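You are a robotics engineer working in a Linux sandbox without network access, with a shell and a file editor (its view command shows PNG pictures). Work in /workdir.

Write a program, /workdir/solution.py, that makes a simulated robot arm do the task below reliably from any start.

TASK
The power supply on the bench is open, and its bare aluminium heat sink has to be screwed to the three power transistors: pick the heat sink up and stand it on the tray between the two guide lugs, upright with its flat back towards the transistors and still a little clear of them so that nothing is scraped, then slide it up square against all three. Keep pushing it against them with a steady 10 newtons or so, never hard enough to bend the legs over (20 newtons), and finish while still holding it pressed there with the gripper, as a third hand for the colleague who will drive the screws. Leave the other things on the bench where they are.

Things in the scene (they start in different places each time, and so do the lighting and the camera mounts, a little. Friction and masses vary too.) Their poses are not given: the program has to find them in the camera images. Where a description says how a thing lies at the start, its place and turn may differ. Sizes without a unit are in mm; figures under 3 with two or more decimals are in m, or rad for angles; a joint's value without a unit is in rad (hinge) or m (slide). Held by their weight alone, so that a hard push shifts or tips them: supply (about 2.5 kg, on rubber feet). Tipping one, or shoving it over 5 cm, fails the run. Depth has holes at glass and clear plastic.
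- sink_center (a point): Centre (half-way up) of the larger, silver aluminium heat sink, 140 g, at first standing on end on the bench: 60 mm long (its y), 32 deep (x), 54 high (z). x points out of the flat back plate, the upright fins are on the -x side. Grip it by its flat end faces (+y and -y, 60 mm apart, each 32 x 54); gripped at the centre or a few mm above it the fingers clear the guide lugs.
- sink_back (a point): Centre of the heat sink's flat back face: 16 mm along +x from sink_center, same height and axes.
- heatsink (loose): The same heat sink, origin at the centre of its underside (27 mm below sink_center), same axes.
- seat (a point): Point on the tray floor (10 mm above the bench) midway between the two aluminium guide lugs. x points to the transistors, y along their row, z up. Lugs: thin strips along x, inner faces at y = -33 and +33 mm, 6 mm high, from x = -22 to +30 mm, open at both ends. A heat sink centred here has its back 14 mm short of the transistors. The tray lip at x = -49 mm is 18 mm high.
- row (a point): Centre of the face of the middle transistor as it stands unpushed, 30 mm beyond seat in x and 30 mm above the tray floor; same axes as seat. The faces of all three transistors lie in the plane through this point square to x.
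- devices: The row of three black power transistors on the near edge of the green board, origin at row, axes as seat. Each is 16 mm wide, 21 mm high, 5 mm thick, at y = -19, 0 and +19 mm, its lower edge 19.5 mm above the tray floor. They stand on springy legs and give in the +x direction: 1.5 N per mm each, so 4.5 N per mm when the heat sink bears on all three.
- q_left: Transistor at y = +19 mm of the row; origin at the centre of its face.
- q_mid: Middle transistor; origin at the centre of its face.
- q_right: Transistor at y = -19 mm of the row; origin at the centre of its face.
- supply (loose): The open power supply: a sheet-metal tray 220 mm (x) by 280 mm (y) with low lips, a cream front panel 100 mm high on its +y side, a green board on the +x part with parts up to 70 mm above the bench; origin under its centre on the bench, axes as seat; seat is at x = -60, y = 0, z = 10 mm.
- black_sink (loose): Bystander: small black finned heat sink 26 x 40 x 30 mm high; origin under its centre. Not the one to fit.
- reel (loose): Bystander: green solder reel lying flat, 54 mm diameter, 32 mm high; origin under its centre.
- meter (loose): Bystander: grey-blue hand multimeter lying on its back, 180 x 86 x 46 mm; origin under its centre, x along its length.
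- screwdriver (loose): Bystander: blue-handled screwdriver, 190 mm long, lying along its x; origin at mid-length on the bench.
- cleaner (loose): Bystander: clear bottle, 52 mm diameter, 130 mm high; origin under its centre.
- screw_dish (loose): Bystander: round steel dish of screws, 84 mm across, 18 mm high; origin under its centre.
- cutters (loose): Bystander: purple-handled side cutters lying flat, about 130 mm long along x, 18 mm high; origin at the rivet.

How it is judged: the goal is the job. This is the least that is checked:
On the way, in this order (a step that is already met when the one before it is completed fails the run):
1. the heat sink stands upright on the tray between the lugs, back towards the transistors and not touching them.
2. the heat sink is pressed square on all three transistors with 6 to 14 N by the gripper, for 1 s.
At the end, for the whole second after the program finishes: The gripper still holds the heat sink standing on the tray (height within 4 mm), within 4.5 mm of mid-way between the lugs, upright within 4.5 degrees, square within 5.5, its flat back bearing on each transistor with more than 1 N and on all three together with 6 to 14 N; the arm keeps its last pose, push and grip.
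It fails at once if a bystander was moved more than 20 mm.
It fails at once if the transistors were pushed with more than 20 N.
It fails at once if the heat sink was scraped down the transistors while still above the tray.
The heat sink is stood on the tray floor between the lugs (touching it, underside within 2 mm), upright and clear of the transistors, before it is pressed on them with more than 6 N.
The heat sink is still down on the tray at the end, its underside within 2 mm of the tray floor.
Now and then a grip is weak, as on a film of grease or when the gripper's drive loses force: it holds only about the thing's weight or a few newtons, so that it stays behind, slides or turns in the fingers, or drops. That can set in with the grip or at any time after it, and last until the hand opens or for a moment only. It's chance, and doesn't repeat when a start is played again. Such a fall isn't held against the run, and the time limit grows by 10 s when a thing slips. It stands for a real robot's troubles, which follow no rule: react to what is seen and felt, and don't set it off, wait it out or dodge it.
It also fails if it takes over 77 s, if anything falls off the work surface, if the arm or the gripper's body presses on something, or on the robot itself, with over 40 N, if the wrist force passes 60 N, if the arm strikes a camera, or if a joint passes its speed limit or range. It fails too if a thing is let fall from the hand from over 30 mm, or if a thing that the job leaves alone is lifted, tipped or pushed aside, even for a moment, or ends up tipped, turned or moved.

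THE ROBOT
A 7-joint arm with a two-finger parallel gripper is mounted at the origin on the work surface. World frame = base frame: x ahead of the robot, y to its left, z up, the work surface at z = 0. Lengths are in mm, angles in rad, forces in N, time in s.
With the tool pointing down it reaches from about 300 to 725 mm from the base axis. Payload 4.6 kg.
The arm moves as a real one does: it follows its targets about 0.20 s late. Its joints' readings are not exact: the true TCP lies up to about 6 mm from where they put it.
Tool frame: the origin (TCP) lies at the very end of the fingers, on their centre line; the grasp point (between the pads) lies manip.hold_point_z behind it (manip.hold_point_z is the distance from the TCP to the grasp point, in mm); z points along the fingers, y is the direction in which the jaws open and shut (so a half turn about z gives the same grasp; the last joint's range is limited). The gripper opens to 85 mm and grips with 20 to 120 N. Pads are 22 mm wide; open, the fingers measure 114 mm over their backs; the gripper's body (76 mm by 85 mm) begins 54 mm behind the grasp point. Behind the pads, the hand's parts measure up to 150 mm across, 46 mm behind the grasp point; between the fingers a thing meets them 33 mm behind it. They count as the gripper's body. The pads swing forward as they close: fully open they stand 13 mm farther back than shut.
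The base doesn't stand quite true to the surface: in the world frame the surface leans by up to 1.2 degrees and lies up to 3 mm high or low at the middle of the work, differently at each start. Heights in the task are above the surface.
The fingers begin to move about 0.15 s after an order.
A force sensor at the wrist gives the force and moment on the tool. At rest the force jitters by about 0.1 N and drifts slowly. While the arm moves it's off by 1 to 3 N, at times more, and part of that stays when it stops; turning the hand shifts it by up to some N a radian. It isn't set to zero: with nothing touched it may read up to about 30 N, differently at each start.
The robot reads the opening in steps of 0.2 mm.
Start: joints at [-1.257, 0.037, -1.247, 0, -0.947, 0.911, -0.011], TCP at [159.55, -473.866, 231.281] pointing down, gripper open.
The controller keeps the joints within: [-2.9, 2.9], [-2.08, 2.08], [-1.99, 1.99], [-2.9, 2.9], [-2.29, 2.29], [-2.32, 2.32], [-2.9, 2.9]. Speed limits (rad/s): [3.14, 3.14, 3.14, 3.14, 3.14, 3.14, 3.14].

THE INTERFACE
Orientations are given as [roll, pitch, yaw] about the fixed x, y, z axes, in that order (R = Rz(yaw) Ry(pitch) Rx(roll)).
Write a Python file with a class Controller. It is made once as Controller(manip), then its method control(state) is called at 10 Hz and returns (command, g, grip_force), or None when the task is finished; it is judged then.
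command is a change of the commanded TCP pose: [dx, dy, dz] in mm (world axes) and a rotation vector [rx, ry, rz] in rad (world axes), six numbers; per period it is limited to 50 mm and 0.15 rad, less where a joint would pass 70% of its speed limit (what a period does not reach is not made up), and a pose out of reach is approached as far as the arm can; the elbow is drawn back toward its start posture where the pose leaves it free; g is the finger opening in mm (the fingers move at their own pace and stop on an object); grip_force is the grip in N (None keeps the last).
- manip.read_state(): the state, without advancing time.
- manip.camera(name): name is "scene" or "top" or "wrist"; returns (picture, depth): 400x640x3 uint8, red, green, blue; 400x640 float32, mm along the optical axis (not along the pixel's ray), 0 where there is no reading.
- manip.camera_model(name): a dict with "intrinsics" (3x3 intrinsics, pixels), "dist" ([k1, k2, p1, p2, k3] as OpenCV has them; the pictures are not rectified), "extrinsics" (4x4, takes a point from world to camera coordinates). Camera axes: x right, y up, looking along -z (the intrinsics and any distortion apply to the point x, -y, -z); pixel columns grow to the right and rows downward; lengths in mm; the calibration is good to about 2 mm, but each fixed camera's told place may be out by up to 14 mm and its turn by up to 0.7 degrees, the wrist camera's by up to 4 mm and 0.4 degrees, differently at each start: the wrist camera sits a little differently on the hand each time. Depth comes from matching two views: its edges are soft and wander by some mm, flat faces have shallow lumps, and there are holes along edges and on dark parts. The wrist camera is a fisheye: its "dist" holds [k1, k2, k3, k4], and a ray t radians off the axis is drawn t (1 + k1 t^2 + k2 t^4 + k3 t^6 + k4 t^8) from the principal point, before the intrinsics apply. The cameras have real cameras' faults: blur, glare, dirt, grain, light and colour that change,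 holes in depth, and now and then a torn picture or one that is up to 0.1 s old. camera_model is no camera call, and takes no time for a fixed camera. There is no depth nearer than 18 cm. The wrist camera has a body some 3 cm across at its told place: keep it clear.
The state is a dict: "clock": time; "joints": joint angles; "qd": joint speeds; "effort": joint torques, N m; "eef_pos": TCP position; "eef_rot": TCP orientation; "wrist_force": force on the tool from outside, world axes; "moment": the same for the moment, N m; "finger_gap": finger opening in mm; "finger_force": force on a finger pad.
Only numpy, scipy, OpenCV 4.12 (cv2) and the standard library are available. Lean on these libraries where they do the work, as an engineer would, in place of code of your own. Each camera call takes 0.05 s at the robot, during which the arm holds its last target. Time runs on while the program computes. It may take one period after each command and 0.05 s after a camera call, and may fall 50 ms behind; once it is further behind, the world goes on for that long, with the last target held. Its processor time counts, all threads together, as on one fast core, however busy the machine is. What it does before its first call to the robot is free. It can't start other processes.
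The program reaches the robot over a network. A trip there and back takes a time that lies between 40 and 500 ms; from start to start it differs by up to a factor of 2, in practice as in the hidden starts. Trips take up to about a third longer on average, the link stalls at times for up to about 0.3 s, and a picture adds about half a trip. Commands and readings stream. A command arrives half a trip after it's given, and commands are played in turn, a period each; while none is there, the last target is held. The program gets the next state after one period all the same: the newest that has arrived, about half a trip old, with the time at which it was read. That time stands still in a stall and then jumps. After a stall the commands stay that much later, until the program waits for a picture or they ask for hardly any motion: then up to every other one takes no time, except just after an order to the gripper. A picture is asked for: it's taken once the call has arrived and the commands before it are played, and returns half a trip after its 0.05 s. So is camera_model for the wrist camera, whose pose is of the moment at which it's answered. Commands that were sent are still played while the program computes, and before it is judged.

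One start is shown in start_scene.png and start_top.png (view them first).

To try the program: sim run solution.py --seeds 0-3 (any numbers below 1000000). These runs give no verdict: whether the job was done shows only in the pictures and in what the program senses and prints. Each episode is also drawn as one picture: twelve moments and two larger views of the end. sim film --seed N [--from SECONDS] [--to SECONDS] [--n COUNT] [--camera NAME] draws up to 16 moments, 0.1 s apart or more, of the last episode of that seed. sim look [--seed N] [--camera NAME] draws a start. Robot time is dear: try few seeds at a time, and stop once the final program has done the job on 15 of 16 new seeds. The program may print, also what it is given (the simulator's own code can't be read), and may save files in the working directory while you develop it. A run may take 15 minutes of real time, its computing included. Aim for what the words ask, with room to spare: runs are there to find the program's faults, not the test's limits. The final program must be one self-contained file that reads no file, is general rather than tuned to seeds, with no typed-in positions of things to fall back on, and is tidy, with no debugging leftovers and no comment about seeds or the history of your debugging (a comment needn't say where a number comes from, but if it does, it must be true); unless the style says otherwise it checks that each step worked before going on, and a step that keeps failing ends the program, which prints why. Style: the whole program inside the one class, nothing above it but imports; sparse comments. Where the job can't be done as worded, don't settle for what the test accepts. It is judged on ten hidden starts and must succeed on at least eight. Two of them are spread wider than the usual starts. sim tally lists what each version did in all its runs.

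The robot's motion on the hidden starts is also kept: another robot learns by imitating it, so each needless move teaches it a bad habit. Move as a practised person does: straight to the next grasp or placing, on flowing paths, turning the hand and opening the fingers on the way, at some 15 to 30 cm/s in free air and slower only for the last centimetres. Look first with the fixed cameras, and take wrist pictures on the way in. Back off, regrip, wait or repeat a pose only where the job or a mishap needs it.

View /workdir/start_scene.png

View /workdir/start_top.png

```bash
cd /workdir; ls -la; sim --help; sim run --help; sim look --help; sim film --help; nproc; python3 -V
```

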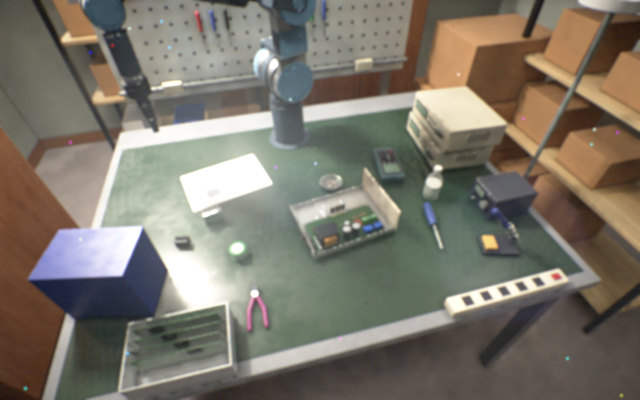

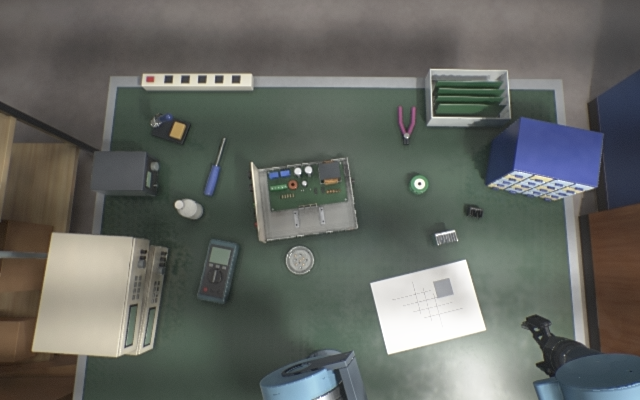

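```text
total 628
drwxr-xr-x  3 agent agent   4096 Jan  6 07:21 .
drwxr-xr-x 23 root  root    4096 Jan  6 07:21 ..
drwxr-xr-x  2 agent agent   4096 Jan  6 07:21 pics
-rw-r--r--  1 agent agent 324114 Jan  1  1970 start_scene.png
-rw-r--r--  1 agent agent 302985 Jan  1  1970 start_top.png
usage: sim [-h] {run,look,film,tally} ...

positional arguments:
  {run,look,film,tally}

options:
  -h, --help            show this help message and exit
usage: sim run [-h] [--seeds SEEDS] [--film] program

positional arguments:
  program

options:
  -h, --help     show this help message and exit
  --seeds SEEDS
  --film
usage: sim look [-h] [--seed SEED] [--camera CAMERA]

options:
  -h, --help       show this help message and exit
  --seed SEED
  --camera CAMERA
usage: sim film [-h] [--seed SEED] [--from START] [--to STOP] [--n N]
                [--camera CAMERA]

options:
  -h, --help       show this help message and exit
  --seed SEED
  --from START
  --to STOP
  --n N
  --camera CAMERA
4
Python 3.13.15
```

```bash
cd /workdir; mkdir -p dev data; cat > dev/probe0.py <<'E'
import numpy as np, pickle, time
class Controller:
    def __init__(self, manip):
        self.m=manip
        print([a for a in dir(manip) if not a.startswith('_')], manip.hold_point_z)
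    def control(self, s):
        print(s)
        d={'s':s}
        for c in ('top','scene','wrist'):
            d[c]=(self.m.camera(c), self.m.camera_model(c))
            print(c,self.m.read_state()['clock'])
        d['top2']=self.m.camera('top')
        import os
        n=len(os.listdir('/workdir/data'))
        pickle.dump(d,open('/workdir/data/s%d_%d.pkl'%(n,os.getpid()),'wb'))
        print({c:d[c][1] for c in ('top','scene','wrist')})
        return None
E
time sim run dev/probe0.py --seeds 0; ls data pics; sim look --seed 1 --camera top; ls pics
```

```text
seed 0: ran (2.52 s)
  peaks (forces smoothed over 0.04 s; joint_speed as a share of its limit): {'wrist_N': 0.04, 'joint_speed': 0.0}
  printed:
    ['Unreachable', 'camera', 'camera_model', 'hold_point_z', 'read_state'] 18.700000000000003
    {'clock': 0.0, 'joints': array([-1.25731081e+00,  3.71335111e-02, -1.24718756e+00,  6.33992583e-05,
           -9.47194360e-01,  9.10667522e-01, -1.12764568e-02]), 'qd': array([-0.00368525, -0.00248298, -0.00289483, -0.00016144,  0.00187209,
            0.00539108,  0.00051237]), 'effort': array([-2.82609206e-01, -5.46405433e+01,  4.82038090e+01, -2.99511927e+00,
            5.43715246e+00, -5.34803295e-02,  6.39491183e-02]), 'eef_pos': array([ 159.51690126, -473.68525454,  231.05144726]), 'eef_rot': array([-3.14152521e+00,  5.89574034e-04, -1.24605030e+00]), 'wrist_force': array([  7.85459641,  15.39814538, -25.81113266]), 'moment': array([ 0.51736154, -0.01677201,  0.14549426]), 'finger_force': 0.0, 'finger_gap': 85.412}
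    top 0.1917
    scene 0.4667
    wrist 0.8917
    {'top': {'intrinsics': array([[391.65,   0.  , 327.07],
           [  0.  , 391.16, 201.83],
           [  0.  ,   0.  ,   1.  ]]), 'dist': array([-0.05285,  0.06207,  0.00023,  0.00036, -0.02104]), 'extrinsics': array([[-1.29994675e-02, -9.99866498e-01, -9.89951679e-03,
            -6.33720335e+00],
           [ 9.86895801e-01, -1.44220268e-02,  1.60713049e-01,
            -5.31352298e+02],
           [-1.60834364e-01, -7.68060750e-03,  9.86951526e-01,
            -1.11715471e+03],
           [ 0.00000000e+00,  0.00000000e+00,  0.00000000e+00,
             1.00000000e+00]])}, 'scene': {'intrinsics': array([[334.28571429,   0.        , 321.5       ],
           [  0.        , 334.28571429, 205.5       ],
           [  0.        ,   0.        ,   1.        ]]), 'dist': array([-0.0298,  0.    ,  0.    ,  0.    ,  0.    ]), 'extrinsics': array([[ 2.32196032e-01,  9.72474261e-01,  1.94631468e-02,
            -1.22468126e+02],
           [-7.10597112e-01,  1.55936395e-01,  6.86101731e-01,
             3.18746011e+02],
           [ 6.64181261e-01, -1.73140555e-01,  7.27245214e-01,
            -1.47039700e+03],
           [ 0.00000000e+00,  0.00000000e+00,  0.00000000e+00,
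             1.00000000e+00]])}, 'wrist': {'intrinsics': array([[180.91111111,   0.        , 318.78333333],
           [  0.        , 161.01111111, 205.5       ],
           [  0.        ,   0.        ,   1.        ]]), 'dist': array([-0.01477, -0.03108,  0.00975, -0.00104]), 'extrinsics': array([[-9.47765016e-01, -3.18968578e-01,  7.21611327e-04,
             1.90116083e+01],
           [ 3.07337758e-01, -9.13806558e-01, -2.65520388e-01,
            -4.49103465e+02],
           [ 8.53520735e-02, -2.51429156e-01,  9.64104975e-01,
            -5.10682487e+02],
           [ 0.00000000e+00,  0.00000000e+00,  0.00000000e+00,
             1.00000000e+00]])}}
1 run
data:
s0_862.pkl

pics:
picture: /workdir/pics/look_1.png
look_1.png

real	0m9.047s
user	0m0.037s
sys	0m0.011s
```

```bash
cd /workdir; cat > dev/v.py <<'E'
import pickle,sys,cv2,numpy as np
d=pickle.load(open(sys.argv[1],'rb'))
(im,dp),m=d['top']
def col(dp,lo,hi):
    c=cv2.applyColorMap(np.clip((dp-lo)/(hi-lo)*255,0,255).astype(np.uint8),cv2.COLORMAP_TURBO); c[dp==0]=0; return c
a=cv2.resize(im[120:300,220:520,::-1],None,fx=4,fy=4,interpolation=cv2.INTER_CUBIC)
b=cv2.resize(col(dp,1100,1250)[120:300,220:520],None,fx=4,fy=4,interpolation=cv2.INTER_NEAREST)
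cv2.imwrite('/tmp/a.png',np.vstack([a,b]))
r=[]
for c,lo,hi in (('top',900,1300),('scene',600,1600),('wrist',150,800)):
    (im,dp),m=d[c]; r.append(np.hstack([im[...,::-1],col(dp,lo,hi)]))
    print(c,np.linalg.inv(m['extrinsics'])[:3,3])
cv2.imwrite('/tmp/b.png',np.vstack(r))
from scipy.spatial.transform import Rotation as R
s=d['s'];T=np.eye(4);T[:3,:3]=R.from_euler('xyz',s['eef_rot']).as_matrix();T[:3,3]=s['eef_pos']
print((np.linalg.inv(T)@np.linalg.inv(d['wrist'][1]['extrinsics'])).round(3))
E
python3 dev/v.py data/s0*.pkl
```

View /tmp/a.png

View /tmp/b.png

View /workdir/pics/look_1.png

```text
top [ 344.63010289  -22.57996127 1187.9100628 ]
scene [1231.54673906 -185.19235665  853.03060454]
wrist [ 199.6327987  -532.73005305  373.09168124]
[[-0.00000e+00  9.64000e-01  2.65000e-01  6.86750e+01]
 [ 1.00000e+00  0.00000e+00 -1.00000e-03 -1.91890e+01]
 [-1.00000e-03  2.65000e-01 -9.64000e-01 -1.42079e+02]
 [ 0.00000e+00  0.00000e+00  0.00000e+00  1.00000e+00]]
```

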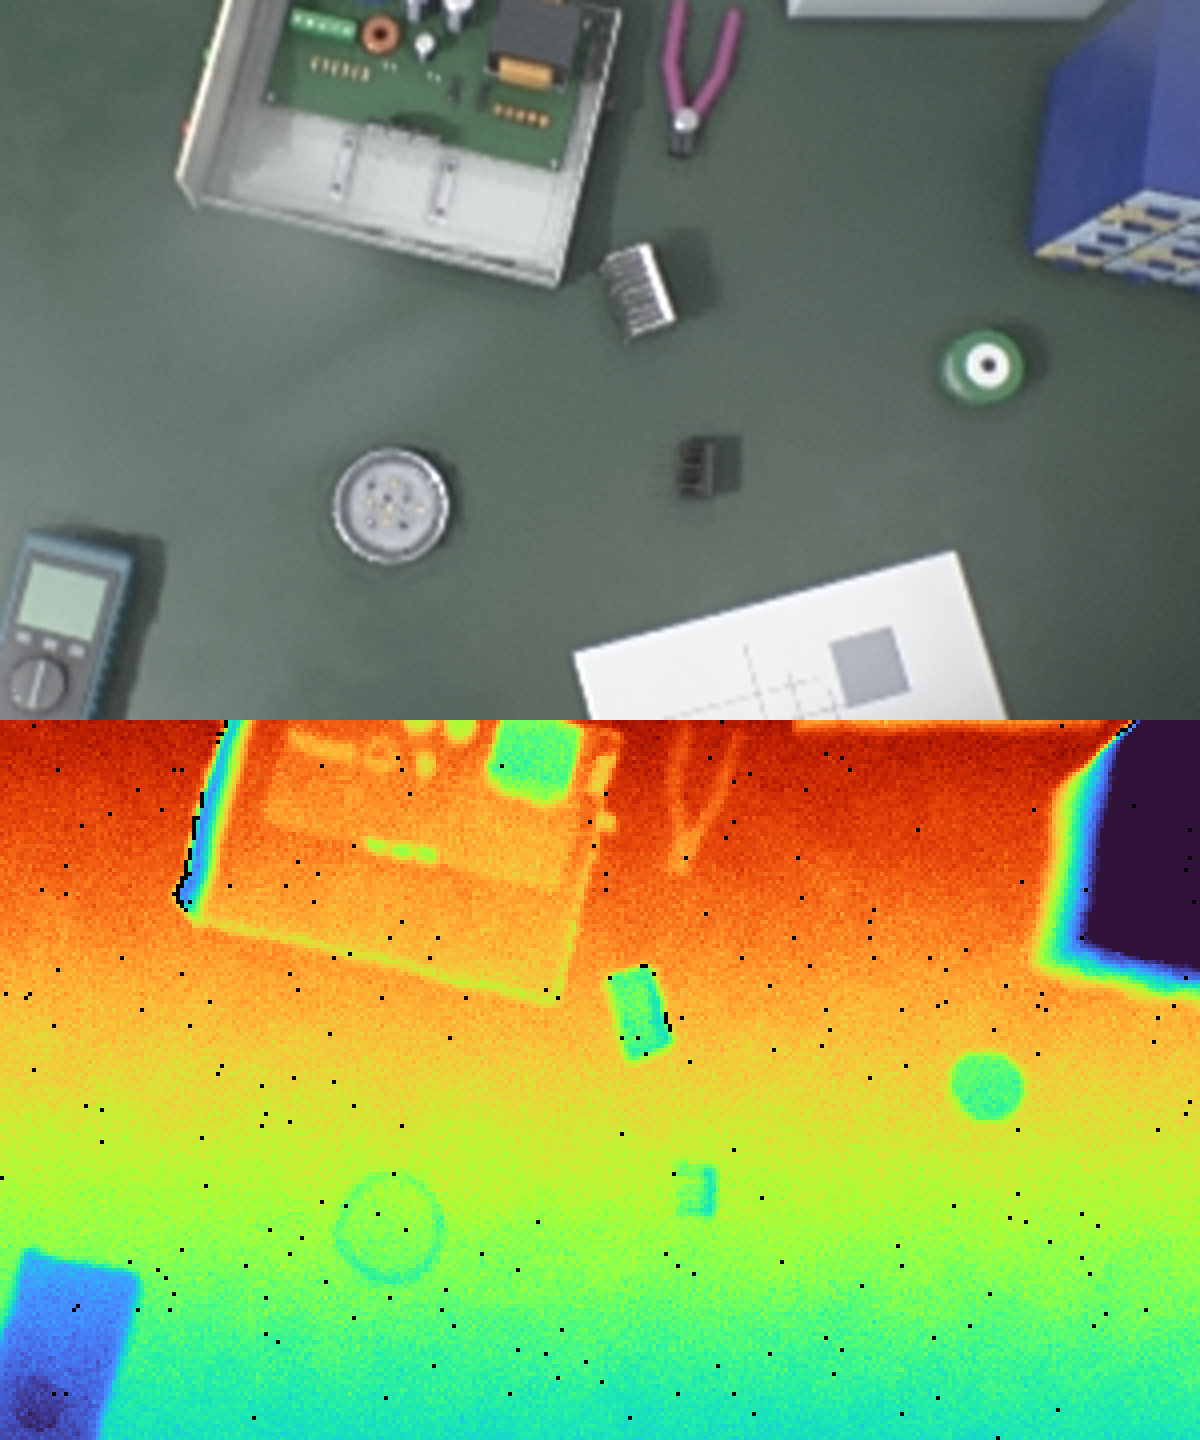

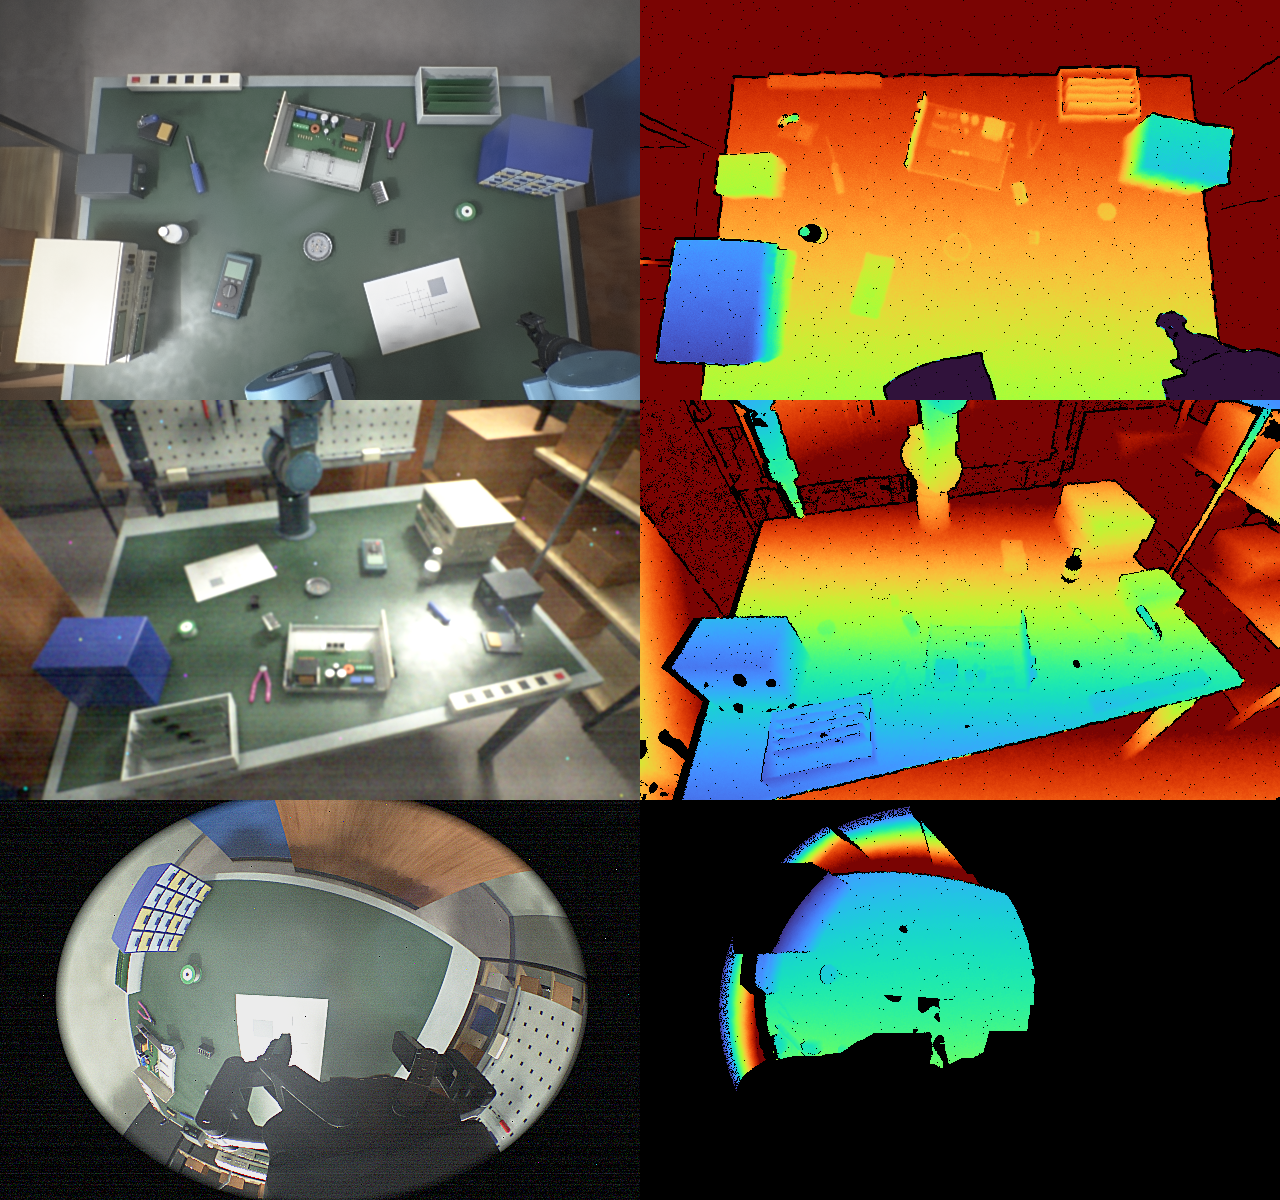

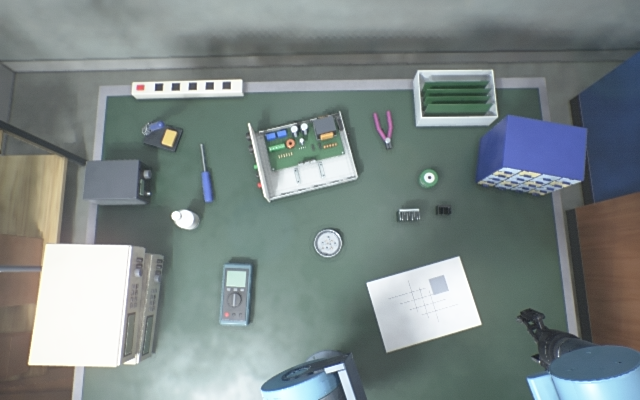

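```bash
cd /workdir; for s in 2 3 4 5 6 7 8 9 10 11 12 13; do sim look --seed $s --camera top >/dev/null; done; python3 -c "
import cv2,numpy as np
L=[cv2.resize(cv2.imread(f'pics/look_{s}.png')[70:320,200:540],None,fx=1.5,fy=1.5,interpolation=cv2.INTER_CUBIC) for s in range(2,14)]
cv2.imwrite('/tmp/a.png',np.vstack([np.hstack(L[i:i+3]) for i in range(0,12,3)]))"; sim tally
```

View /tmp/a.png

```text
version 1, dev/probe0.py: 1 runs, on seeds 0; peak wrist force 0 N, highest fall 0 mm, largest shift of a thing to be left alone 0 mm
The program as it stands hasn't run.
```

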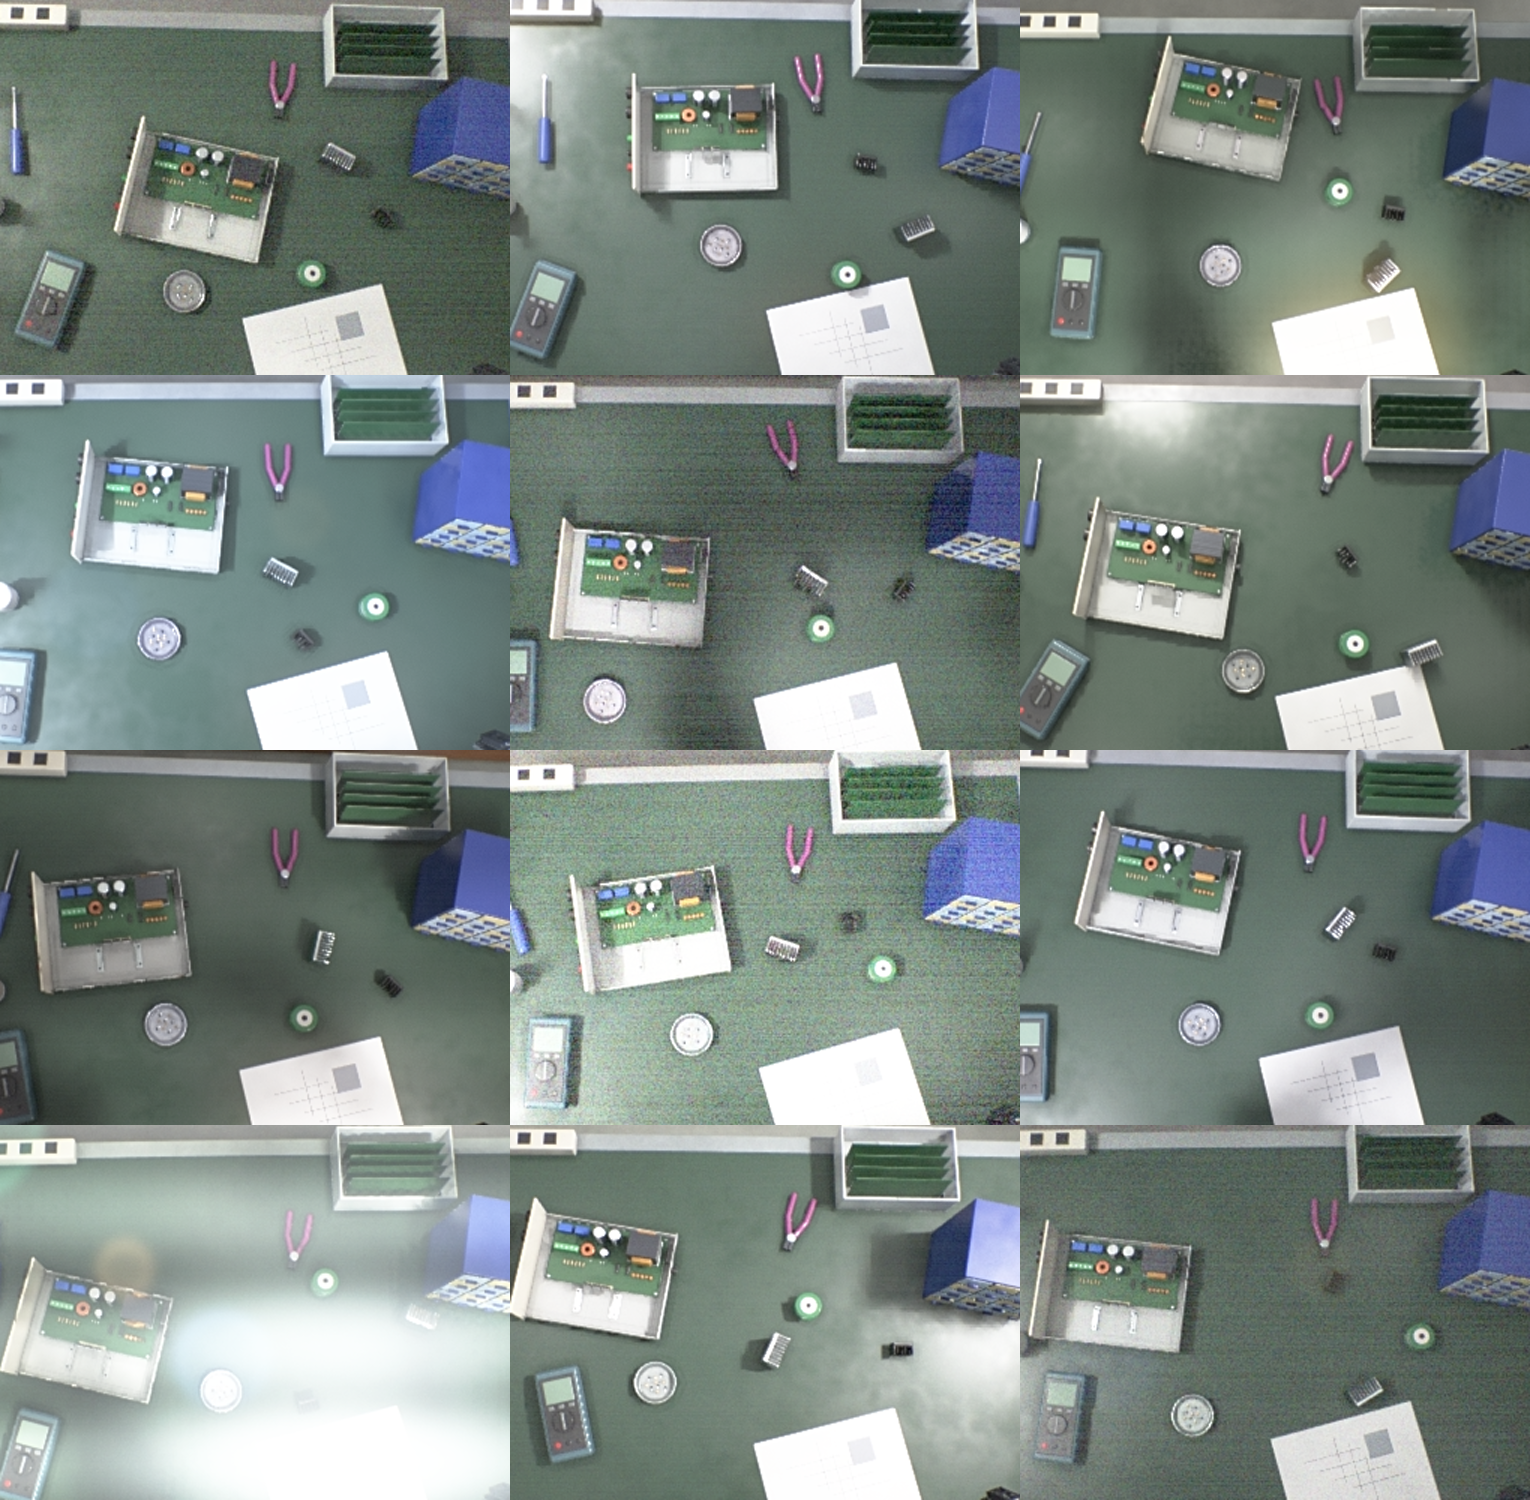

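```bash
cd /workdir; cat > dev/probe0.py <<'E'
import numpy as np, pickle, time
class Controller:
    def __init__(self, manip):
        self.m=manip
    def control(self, s):
        d={'s':s}
        for c in ('top','scene'):
            d[c]=(self.m.camera(c), self.m.camera_model(c))
        n='/workdir/data/f_%d.pkl'%(time.time()*1000%1e8)
        pickle.dump(d,open(n,'wb')); print(n,self.m.read_state()['clock'])
        return None
E
for s in 2 6 7 9 11; do sim run dev/probe0.py --seeds $s | grep -o '/workdir/data/f_.*' | (read a b; echo $s $b; mv $a data/s${s}_.pkl); done; ls data
cat > dev/hm.py <<'E'
import pickle,sys,cv2,numpy as np,glob
def cloud(dp,m):
    v,u=np.mgrid[:400,:640]
    p=cv2.undistortPoints(np.stack([u,v],-1).reshape(-1,1,2).astype(np.float32),m['intrinsics'],m['dist']).reshape(400,640,2)
    P=np.stack([p[...,0]*dp,-p[...,1]*dp,-dp],-1)
    T=np.linalg.inv(m['extrinsics'])
    return P@T[:3,:3].T+T[:3,3]
def col(dp,lo,hi):
    return cv2.applyColorMap(np.clip((dp-lo)/(hi-lo)*255,0,255).astype(np.uint8),cv2.COLORMAP_TURBO)
if __name__=='__main__':
  L=[]
  for f in sorted(glob.glob('data/s*.pkl')):
    d=pickle.load(open(f,'rb'));(im,dp),m=d['top'];P=cloud(dp,m)
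    ok=(dp>0)&(P[...,0]>200)&(P[...,0]<800)&(abs(P[...,1])<500)&(abs(P[...,2])<40)
    Q=P[ok];A=np.c_[Q[:,:2],np.ones(len(Q))];k=np.ones(len(Q),bool)
    for t in (15,8,5,4,3,3):
        c=np.linalg.lstsq(A[k],Q[k,2],rcond=None)[0];k=abs(A@c-Q[:,2])<t
    h=P[...,2]-(P[...,:2]@c[:2]+c[2]);print(f,c,np.std((A@c-Q[:,2])[k]))
    c=col(h,-10,70);c[dp==0]=0
    L.append(cv2.resize(c[80:290,200:520],None,fx=2.5,fy=2.5,interpolation=cv2.INTER_NEAREST))
  cv2.imwrite('/tmp/a.png',np.vstack([np.hstack(L[i:i+2]) for i in range(0,6,2)]))
E
python3 dev/hm.py
```

View /tmp/a.png

```text
2 0.4333
6 0.4583
7 0.35
9 0.4667
11 0.5333
s0_862.pkl
s11_.pkl
s2_.pkl
s6_.pkl
s7_.pkl
s9_.pkl
data/s0_862.pkl [-3.71150704e-03  1.32245929e-02  9.41728837e+00] 1.5731329185838616
data/s11_.pkl [-0.00020186 -0.00730697 -0.05153845] 1.5853141490710752
data/s2_.pkl [7.17178326e-03 1.65796506e-02 8.15247011e+00] 1.5809259404595413
data/s6_.pkl [-1.38878911e-02 -5.39262029e-03  1.64641845e+01] 1.567625764616972
data/s7_.pkl [ 0.01703505  0.0149986  -6.52781407] 1.5789938055824408
data/s9_.pkl [-0.01294502 -0.00892734  4.41194043] 1.5904078121420115
```

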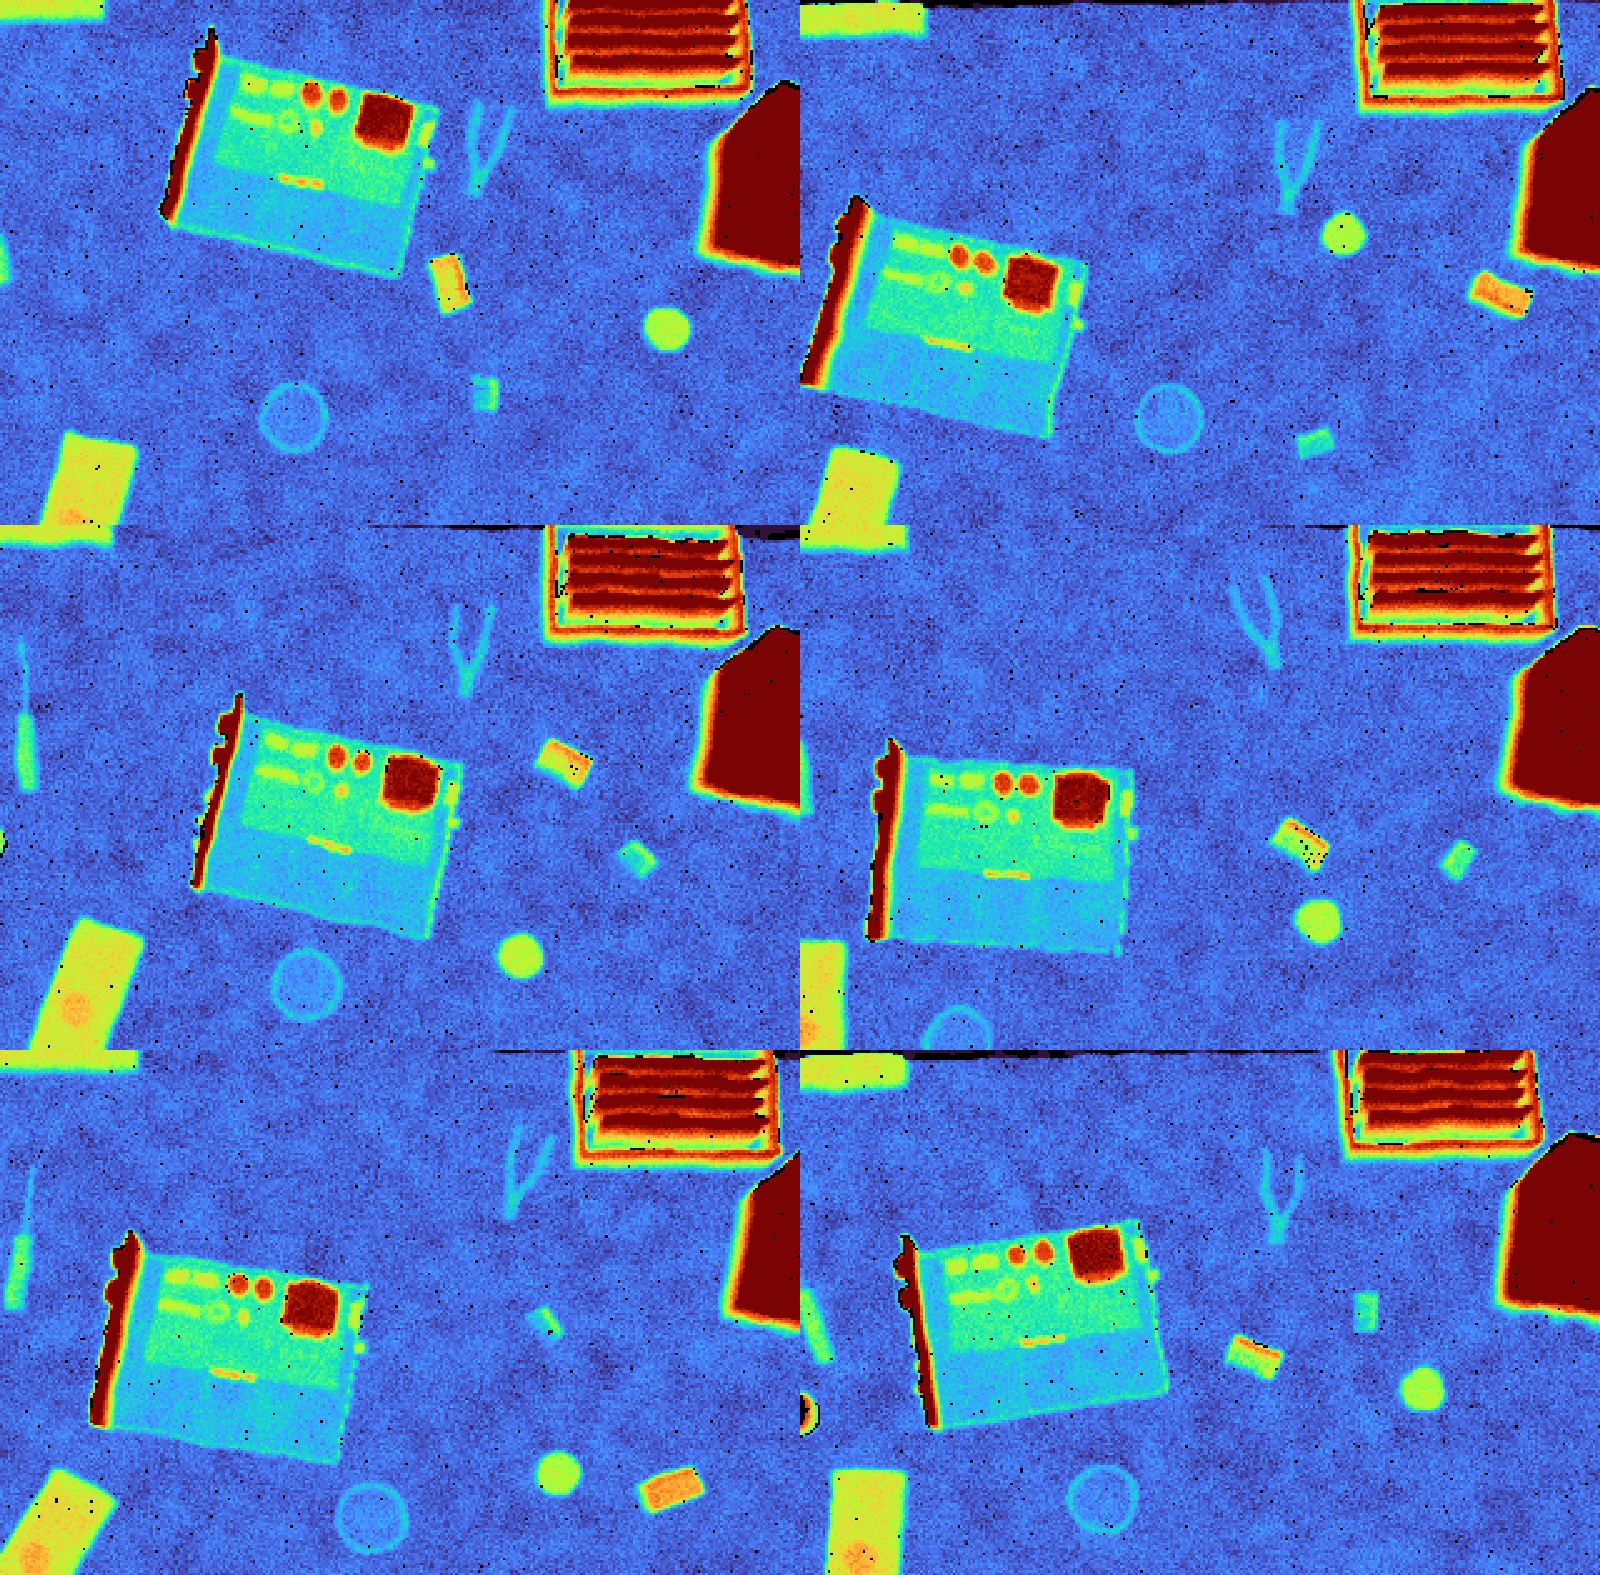

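```bash
cd /workdir; python3 -c "
import cv2,numpy as np
c={2:(338,157),3:(917,229),4:(1383,273),5:(281,571),6:(811,581),7:(1424,654),8:(323,946),9:(782,948),10:(1341,922),11:(422,1316),12:(776,1351),13:(1366,1391)}
L=[]
for s,(u,v) in c.items():
    u=int(u%510/1.5+200);v=int(v%375/1.5+70)
    L.append(cv2.resize(cv2.imread(f'pics/look_{s}.png')[v-20:v+20,u-20:u+20],None,fx=8,fy=8,interpolation=cv2.INTER_CUBIC))
cv2.imwrite('/tmp/a.png',np.vstack([np.hstack(L[i:i+4]) for i in range(0,12,4)]))"
```

View /tmp/a.png

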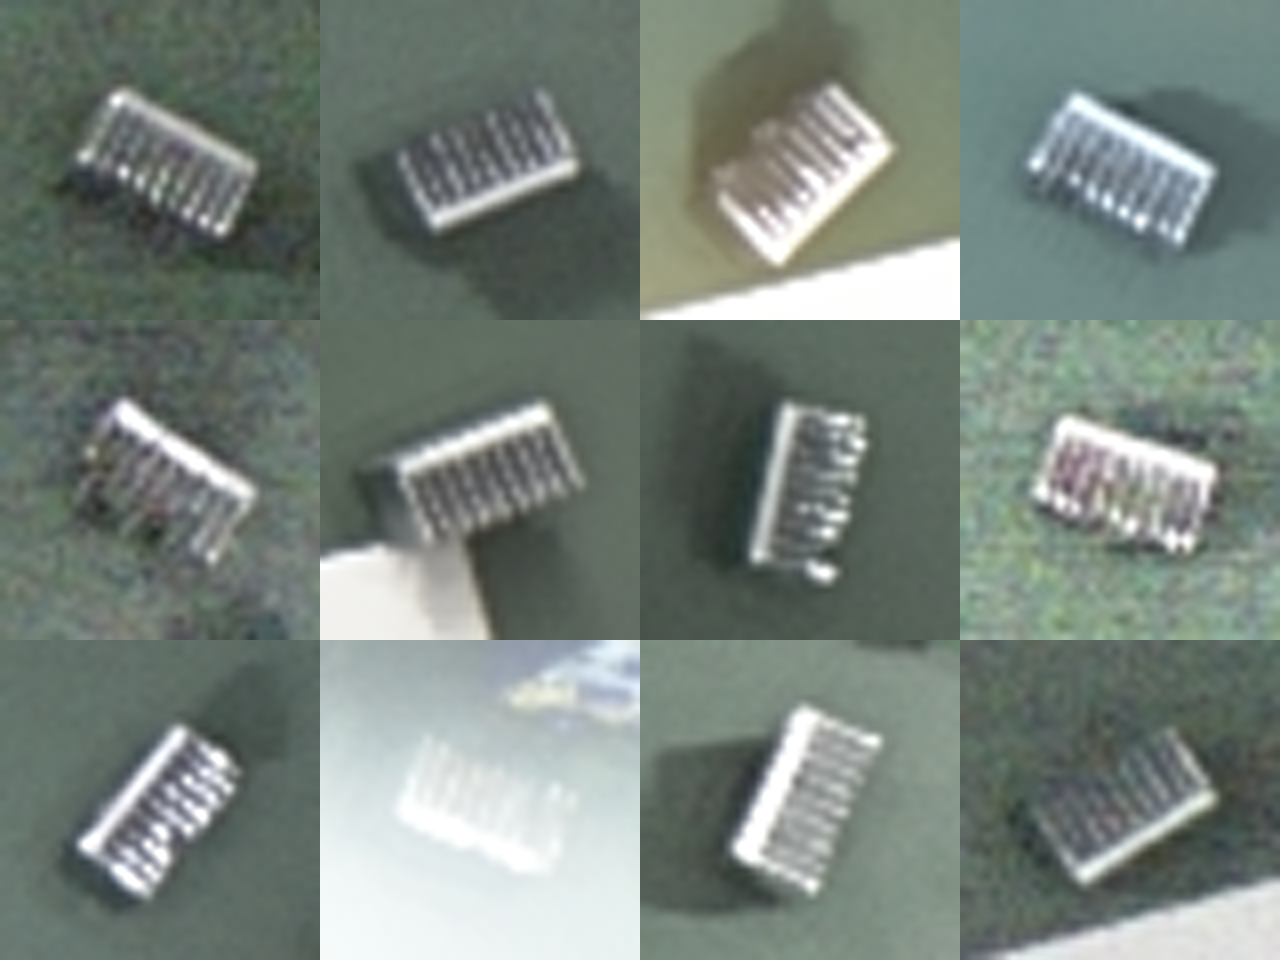

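```bash
cd /workdir; cat > dev/ortho.py <<'E'
import pickle,sys,cv2,numpy as np,glob
sys.path.insert(0,'dev')
from hm import cloud,col
L=[]
for f in ['data/s11_.pkl','data/s7_.pkl']:
  d=pickle.load(open(f,'rb'))
  for cam in ('top','scene'):
    (im,dp),m=d[cam];P=cloud(dp,m)[dp>0]
    H=np.full((250,350),-20.)
    i=((950-P[:,0])/4).astype(int);j=((600-P[:,1])/4).astype(int);k=(i>=0)&(i<250)&(j>=0)&(j<350)
    np.maximum.at(H,(i[k],j[k]),P[k,2])
    c=cv2.resize(col(H,-20,280),None,fx=2,fy=2,interpolation=0)
    for x in range(0,1000,100): cv2.line(c,(0,(950-x)//2),(8,(950-x)//2),(255,255,255)); cv2.putText(c,str(x),(10,(950-x)//2),0,.35,(255,255,255))
    for y in range(-700,600,100): cv2.line(c,((600-y)//2,0),((600-y)//2,8),(255,255,255));cv2.putText(c,str(y),((600-y)//2,20),0,.35,(255,255,255))
    L.append(c)
    k=(P[:,0]>550)&(P[:,0]<700)&(P[:,1]<-500)&(P[:,1]>-600);print(np.percentile(P[k,2],90))
cv2.imwrite('/tmp/a.png',np.vstack([np.hstack(L[:2]),np.hstack(L[2:])]))
E
python3 dev/ortho.py
```

View /tmp/a.png

```text
204.66358231761967
204.17474374925172
196.91867284028476
197.51066383426382
```

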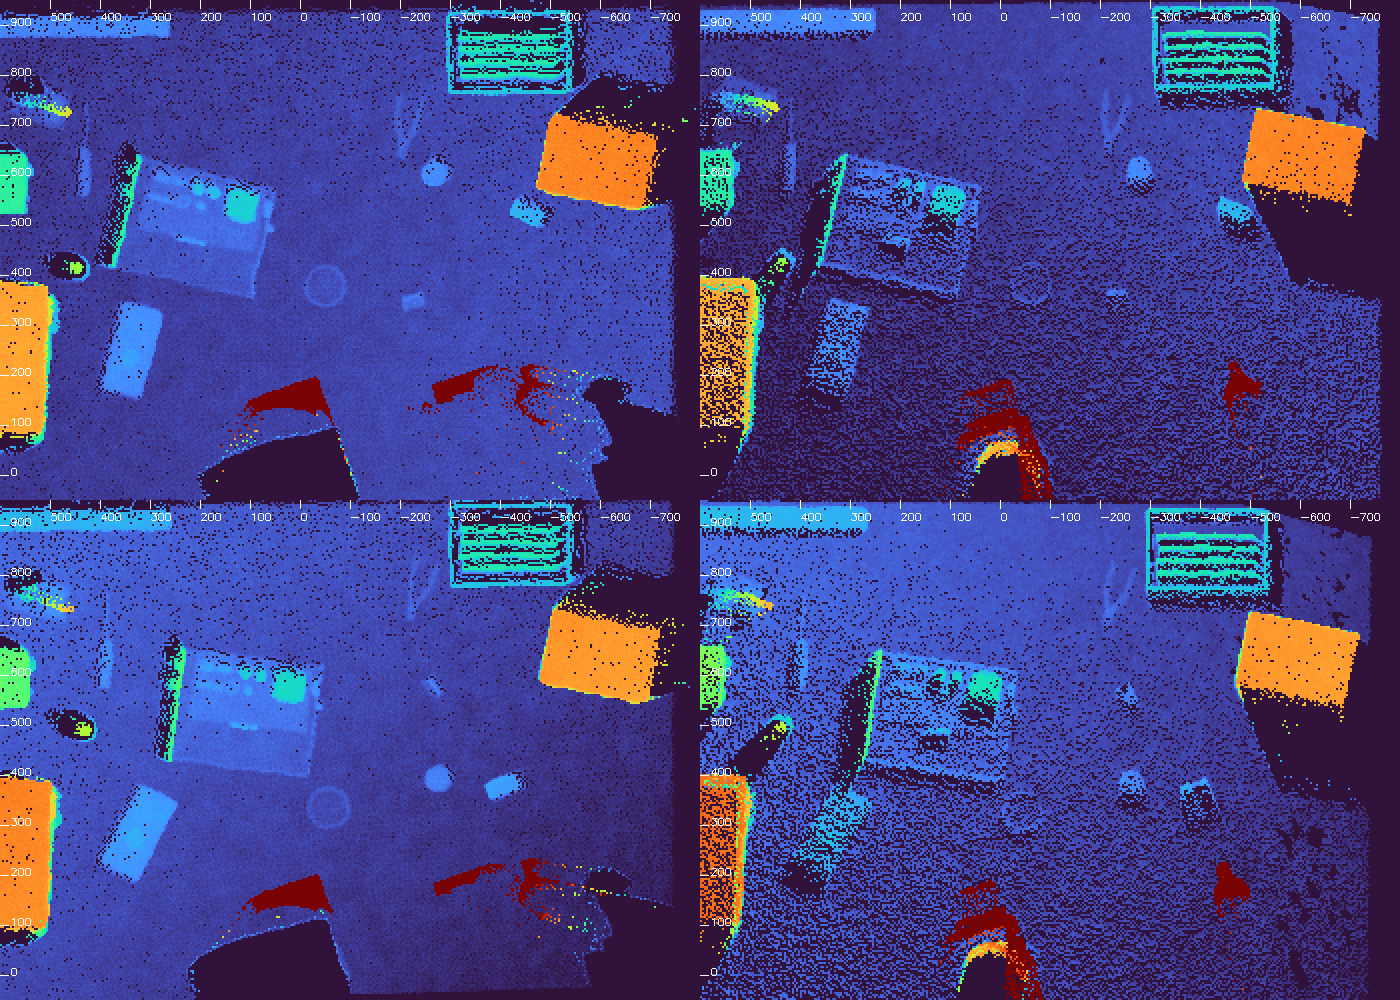

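```bash
cd /workdir; cat > dev/p1.py <<'E'
import numpy as np, cv2, pickle, time
from scipy import ndimage, optimize
from scipy.spatial.transform import Rotation as Rot
class Controller:
    def __init__(self, manip):
        self.m=manip; self.gap=85.; self.force=60.
        self.job=self.run(); self.log=[]; self.pics=[]
        self.name='/workdir/data/p_%d.pkl'%(time.time()*1000%1e8)
    def control(self,s):
        self.s=s
        c=next(self.job,None)
        if c is None:
            pickle.dump(dict(log=self.log,pics=self.pics),open(self.name,'wb')); print(self.name); return None
        self.log.append((s,self.p.copy(),self.R.as_matrix(),self.gap))
        return c,self.gap,self.force
    def rays(self,m,fish):
        v,u=np.mgrid[:400,:640]; uv=np.stack([u,v],-1).reshape(-1,1,2).astype(np.float32)
        f=cv2.fisheye.undistortPoints if fish else cv2.undistortPoints
        p=f(uv,m['intrinsics'],np.asarray(m['dist'])[:4 if fish else 5]).reshape(400,640,2)
        return np.dstack([p[...,0],-p[...,1],-np.ones((400,640))])
    def cloud(self,dp,m,fish):
        T=np.linalg.inv(m['extrinsics']); r=self.rays(m,fish)
        P=(r*dp[...,None])@T[:3,:3].T+T[:3,3]
        return P,(dp>0)&(np.abs(r).max(-1)<2.5)
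    def plane(self,Q):
        A=np.c_[Q[:,:2],np.ones(len(Q))];k=abs(Q[:,2]-np.median(Q[:,2]))<20
        for t in (10,6,4,3,3):
            c=np.linalg.lstsq(A[k],Q[k,2],rcond=None)[0];k=abs(A@c-Q[:,2])<t
        return c
    def sinks(self,P,h,ok):
        n,lab,st,_=cv2.connectedComponentsWithStats((ok&(h>26)).astype(np.uint8)); out=[]
        for i in range(1,n):
            if not 60<st[i,4]<9000: continue
            k=lab==i; (cx,cy),(a,b),t=cv2.minAreaRect(P[k][:,:2].astype(np.float32))
            if a>b: a,b,t=b,a,t+90
            top=np.percentile(h[k],85)
            out.append((((a-32)/6)**2+((b-60)/6)**2+((top-50)/8)**2,cx,cy,np.radians(t),a,b,top))
        return sorted(out)
    def supply(self,P,h,ok):
        c=5.;n=160;o=np.array([150.,-350.])
        ij=((P[ok][:,:2]-o)/c).astype(int);k=((ij>=0)&(ij<n)).all(1)
        idx=ij[k,0]*n+ij[k,1];cnt=np.bincount(idx,minlength=n*n)
        H=(np.bincount(idx,np.clip(h[ok][k],0,30),n*n)/np.maximum(cnt,1)).reshape(n,n).astype(np.float32)
        g=(np.arange(81)-40)*c;X,Y=np.meshgrid(g,g,indexing='ij');best=(-1,)
        for a in np.radians(np.arange(-60,61,2.)):
            x,y=X*np.cos(a)+Y*np.sin(a),-X*np.sin(a)+Y*np.cos(a)
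            t=np.where((abs(x)<110)&(abs(y)<140),np.where((x>-30)&(abs(y)<120),24,11),0).astype(np.float32)
            t[(abs(x)<110)&(abs(y-140)<5)]=30
            _,v,_,l=cv2.minMaxLoc(cv2.matchTemplate(H,t,cv2.TM_CCOEFF_NORMED))
            if v>best[0]: best=(v,o+(np.array(l[::-1])+40.5)*c,a)
        return best
    def down(self,yaw): return Rot.from_euler('xyz',[np.pi,0,yaw])
    def go(self,p,yaw,v=250.):
        p0=self.p.copy();y0=self.yaw;p=np.array(p,float)
        n=int(max(np.linalg.norm(p-p0)/v*1.5,abs(yaw-y0)/1.4*1.5,.5)*10)+1
        for i in range(1,n+1):
            u=i/n;u=u*u*(3-2*u);q=p0+(p-p0)*u;self.yaw=y0+(yaw-y0)*u;R=self.down(self.yaw)
            d=np.r_[q-self.p,(R*self.R.inv()).as_rotvec()];self.p,self.R=q,R;yield d
    def wait(self,n):
        for _ in range(n): yield np.zeros(6)
    def pic(self,tag):
        yield from self.wait(5)
        im,dp=self.m.camera('wrist');m=self.m.camera_model('wrist')
        self.pics.append((tag,im,dp,m,self.m.read_state()));return im,dp,m
    def run(self):
        s=self.s;self.p=s['eef_pos'].copy();self.R=Rot.from_euler('xyz',s['eef_rot']);self.yaw=s['eef_rot'][2]
        im,dp=self.m.camera('top');m=self.m.camera_model('top');self.pics.append(('top',im,dp,m,s))
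        P,ok=self.cloud(dp,m,False);ok&=(P[...,0]>150)&(P[...,0]<850)&(abs(P[...,1])<600)
        c=self.plane(P[ok][::7]);h=P[...,2]-P[...,:2]@c[:2]-c[2]
        S=self.sinks(P,h,ok);print(np.round(S[:2],2));U=self.supply(P,h,ok);print(U)
        _,x,y,t=S[0][:4];t=(t+np.pi/2)%np.pi-np.pi/2
        e=np.array([np.cos(t),np.sin(t)]);c0=np.array([x,y])
        yield from self.go([*(c0-30*e),150],t);yield from self.pic('a')
        yield from self.go([*(c0-20*e),110],t);im,dp,m=yield from self.pic('b')
        P,ok=self.cloud(dp,m,True);ok&=np.linalg.norm(P[...,:2]-c0,axis=-1)<200
        c=self.plane(P[ok]);h=P[...,2]-P[...,:2]@c[:2]-c[2];S=self.sinks(P,h,ok);print(c,np.round(S[:2],2))
        _,x,y,t2=S[0][:4];t+=(t2-t+np.pi/2)%np.pi-np.pi/2;z=c@[x,y,1]
        if S[0][0]>12: return
        yield from self.go([x,y,z+75],t);yield from self.pic('c')
        yield from self.go([x,y,z+8],t,100);yield from self.pic('d')
        self.gap=40;yield from self.wait(8);yield from self.pic('e')
        yield from self.go([x,y,z+90],t,100);yield from self.pic('f')
        a=U[2];e=np.array([np.cos(a),np.sin(a)]);seat=U[1]-60*e
        yield from self.go([*(seat-40*e),100],a);yield from self.pic('g')
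        yield from self.go([*(seat-20*e),80],a);yield from self.pic('h')
        yield from self.go([*(seat-15*e),60],a);yield from self.pic('i')
E
sim run dev/p1.py --seeds 2
```

```text
seed 2: ran (19.97 s, 0.2 s of it while the program computed)
  peaks (forces smoothed over 0.04 s; joint_speed as a share of its limit): {'wrist_N': 11.9, 'joint_speed': 0.18}
  printed:
    [[   1.01  628.84 -314.5     2.61   37.41   61.32   46.95]
     [   1.87  625.96  -45.28    2.97   36.79   58.5    58.67]]
    (0.8158589005470276, array([547.5, -27.5]), np.float64(-0.20943951023931956))
    [-0.00691672  0.01267604 -0.95709659] [[   2.76  606.8  -312.72    2.62   39.15   66.54   53.12]
     [  33.81  805.25 -363.89    3.06   10.84   87.1    42.1 ]]
    /workdir/data/p_20453851.pkl
seed 2 drawn, picture: /workdir/pics/film_7_2.png
1 run
```

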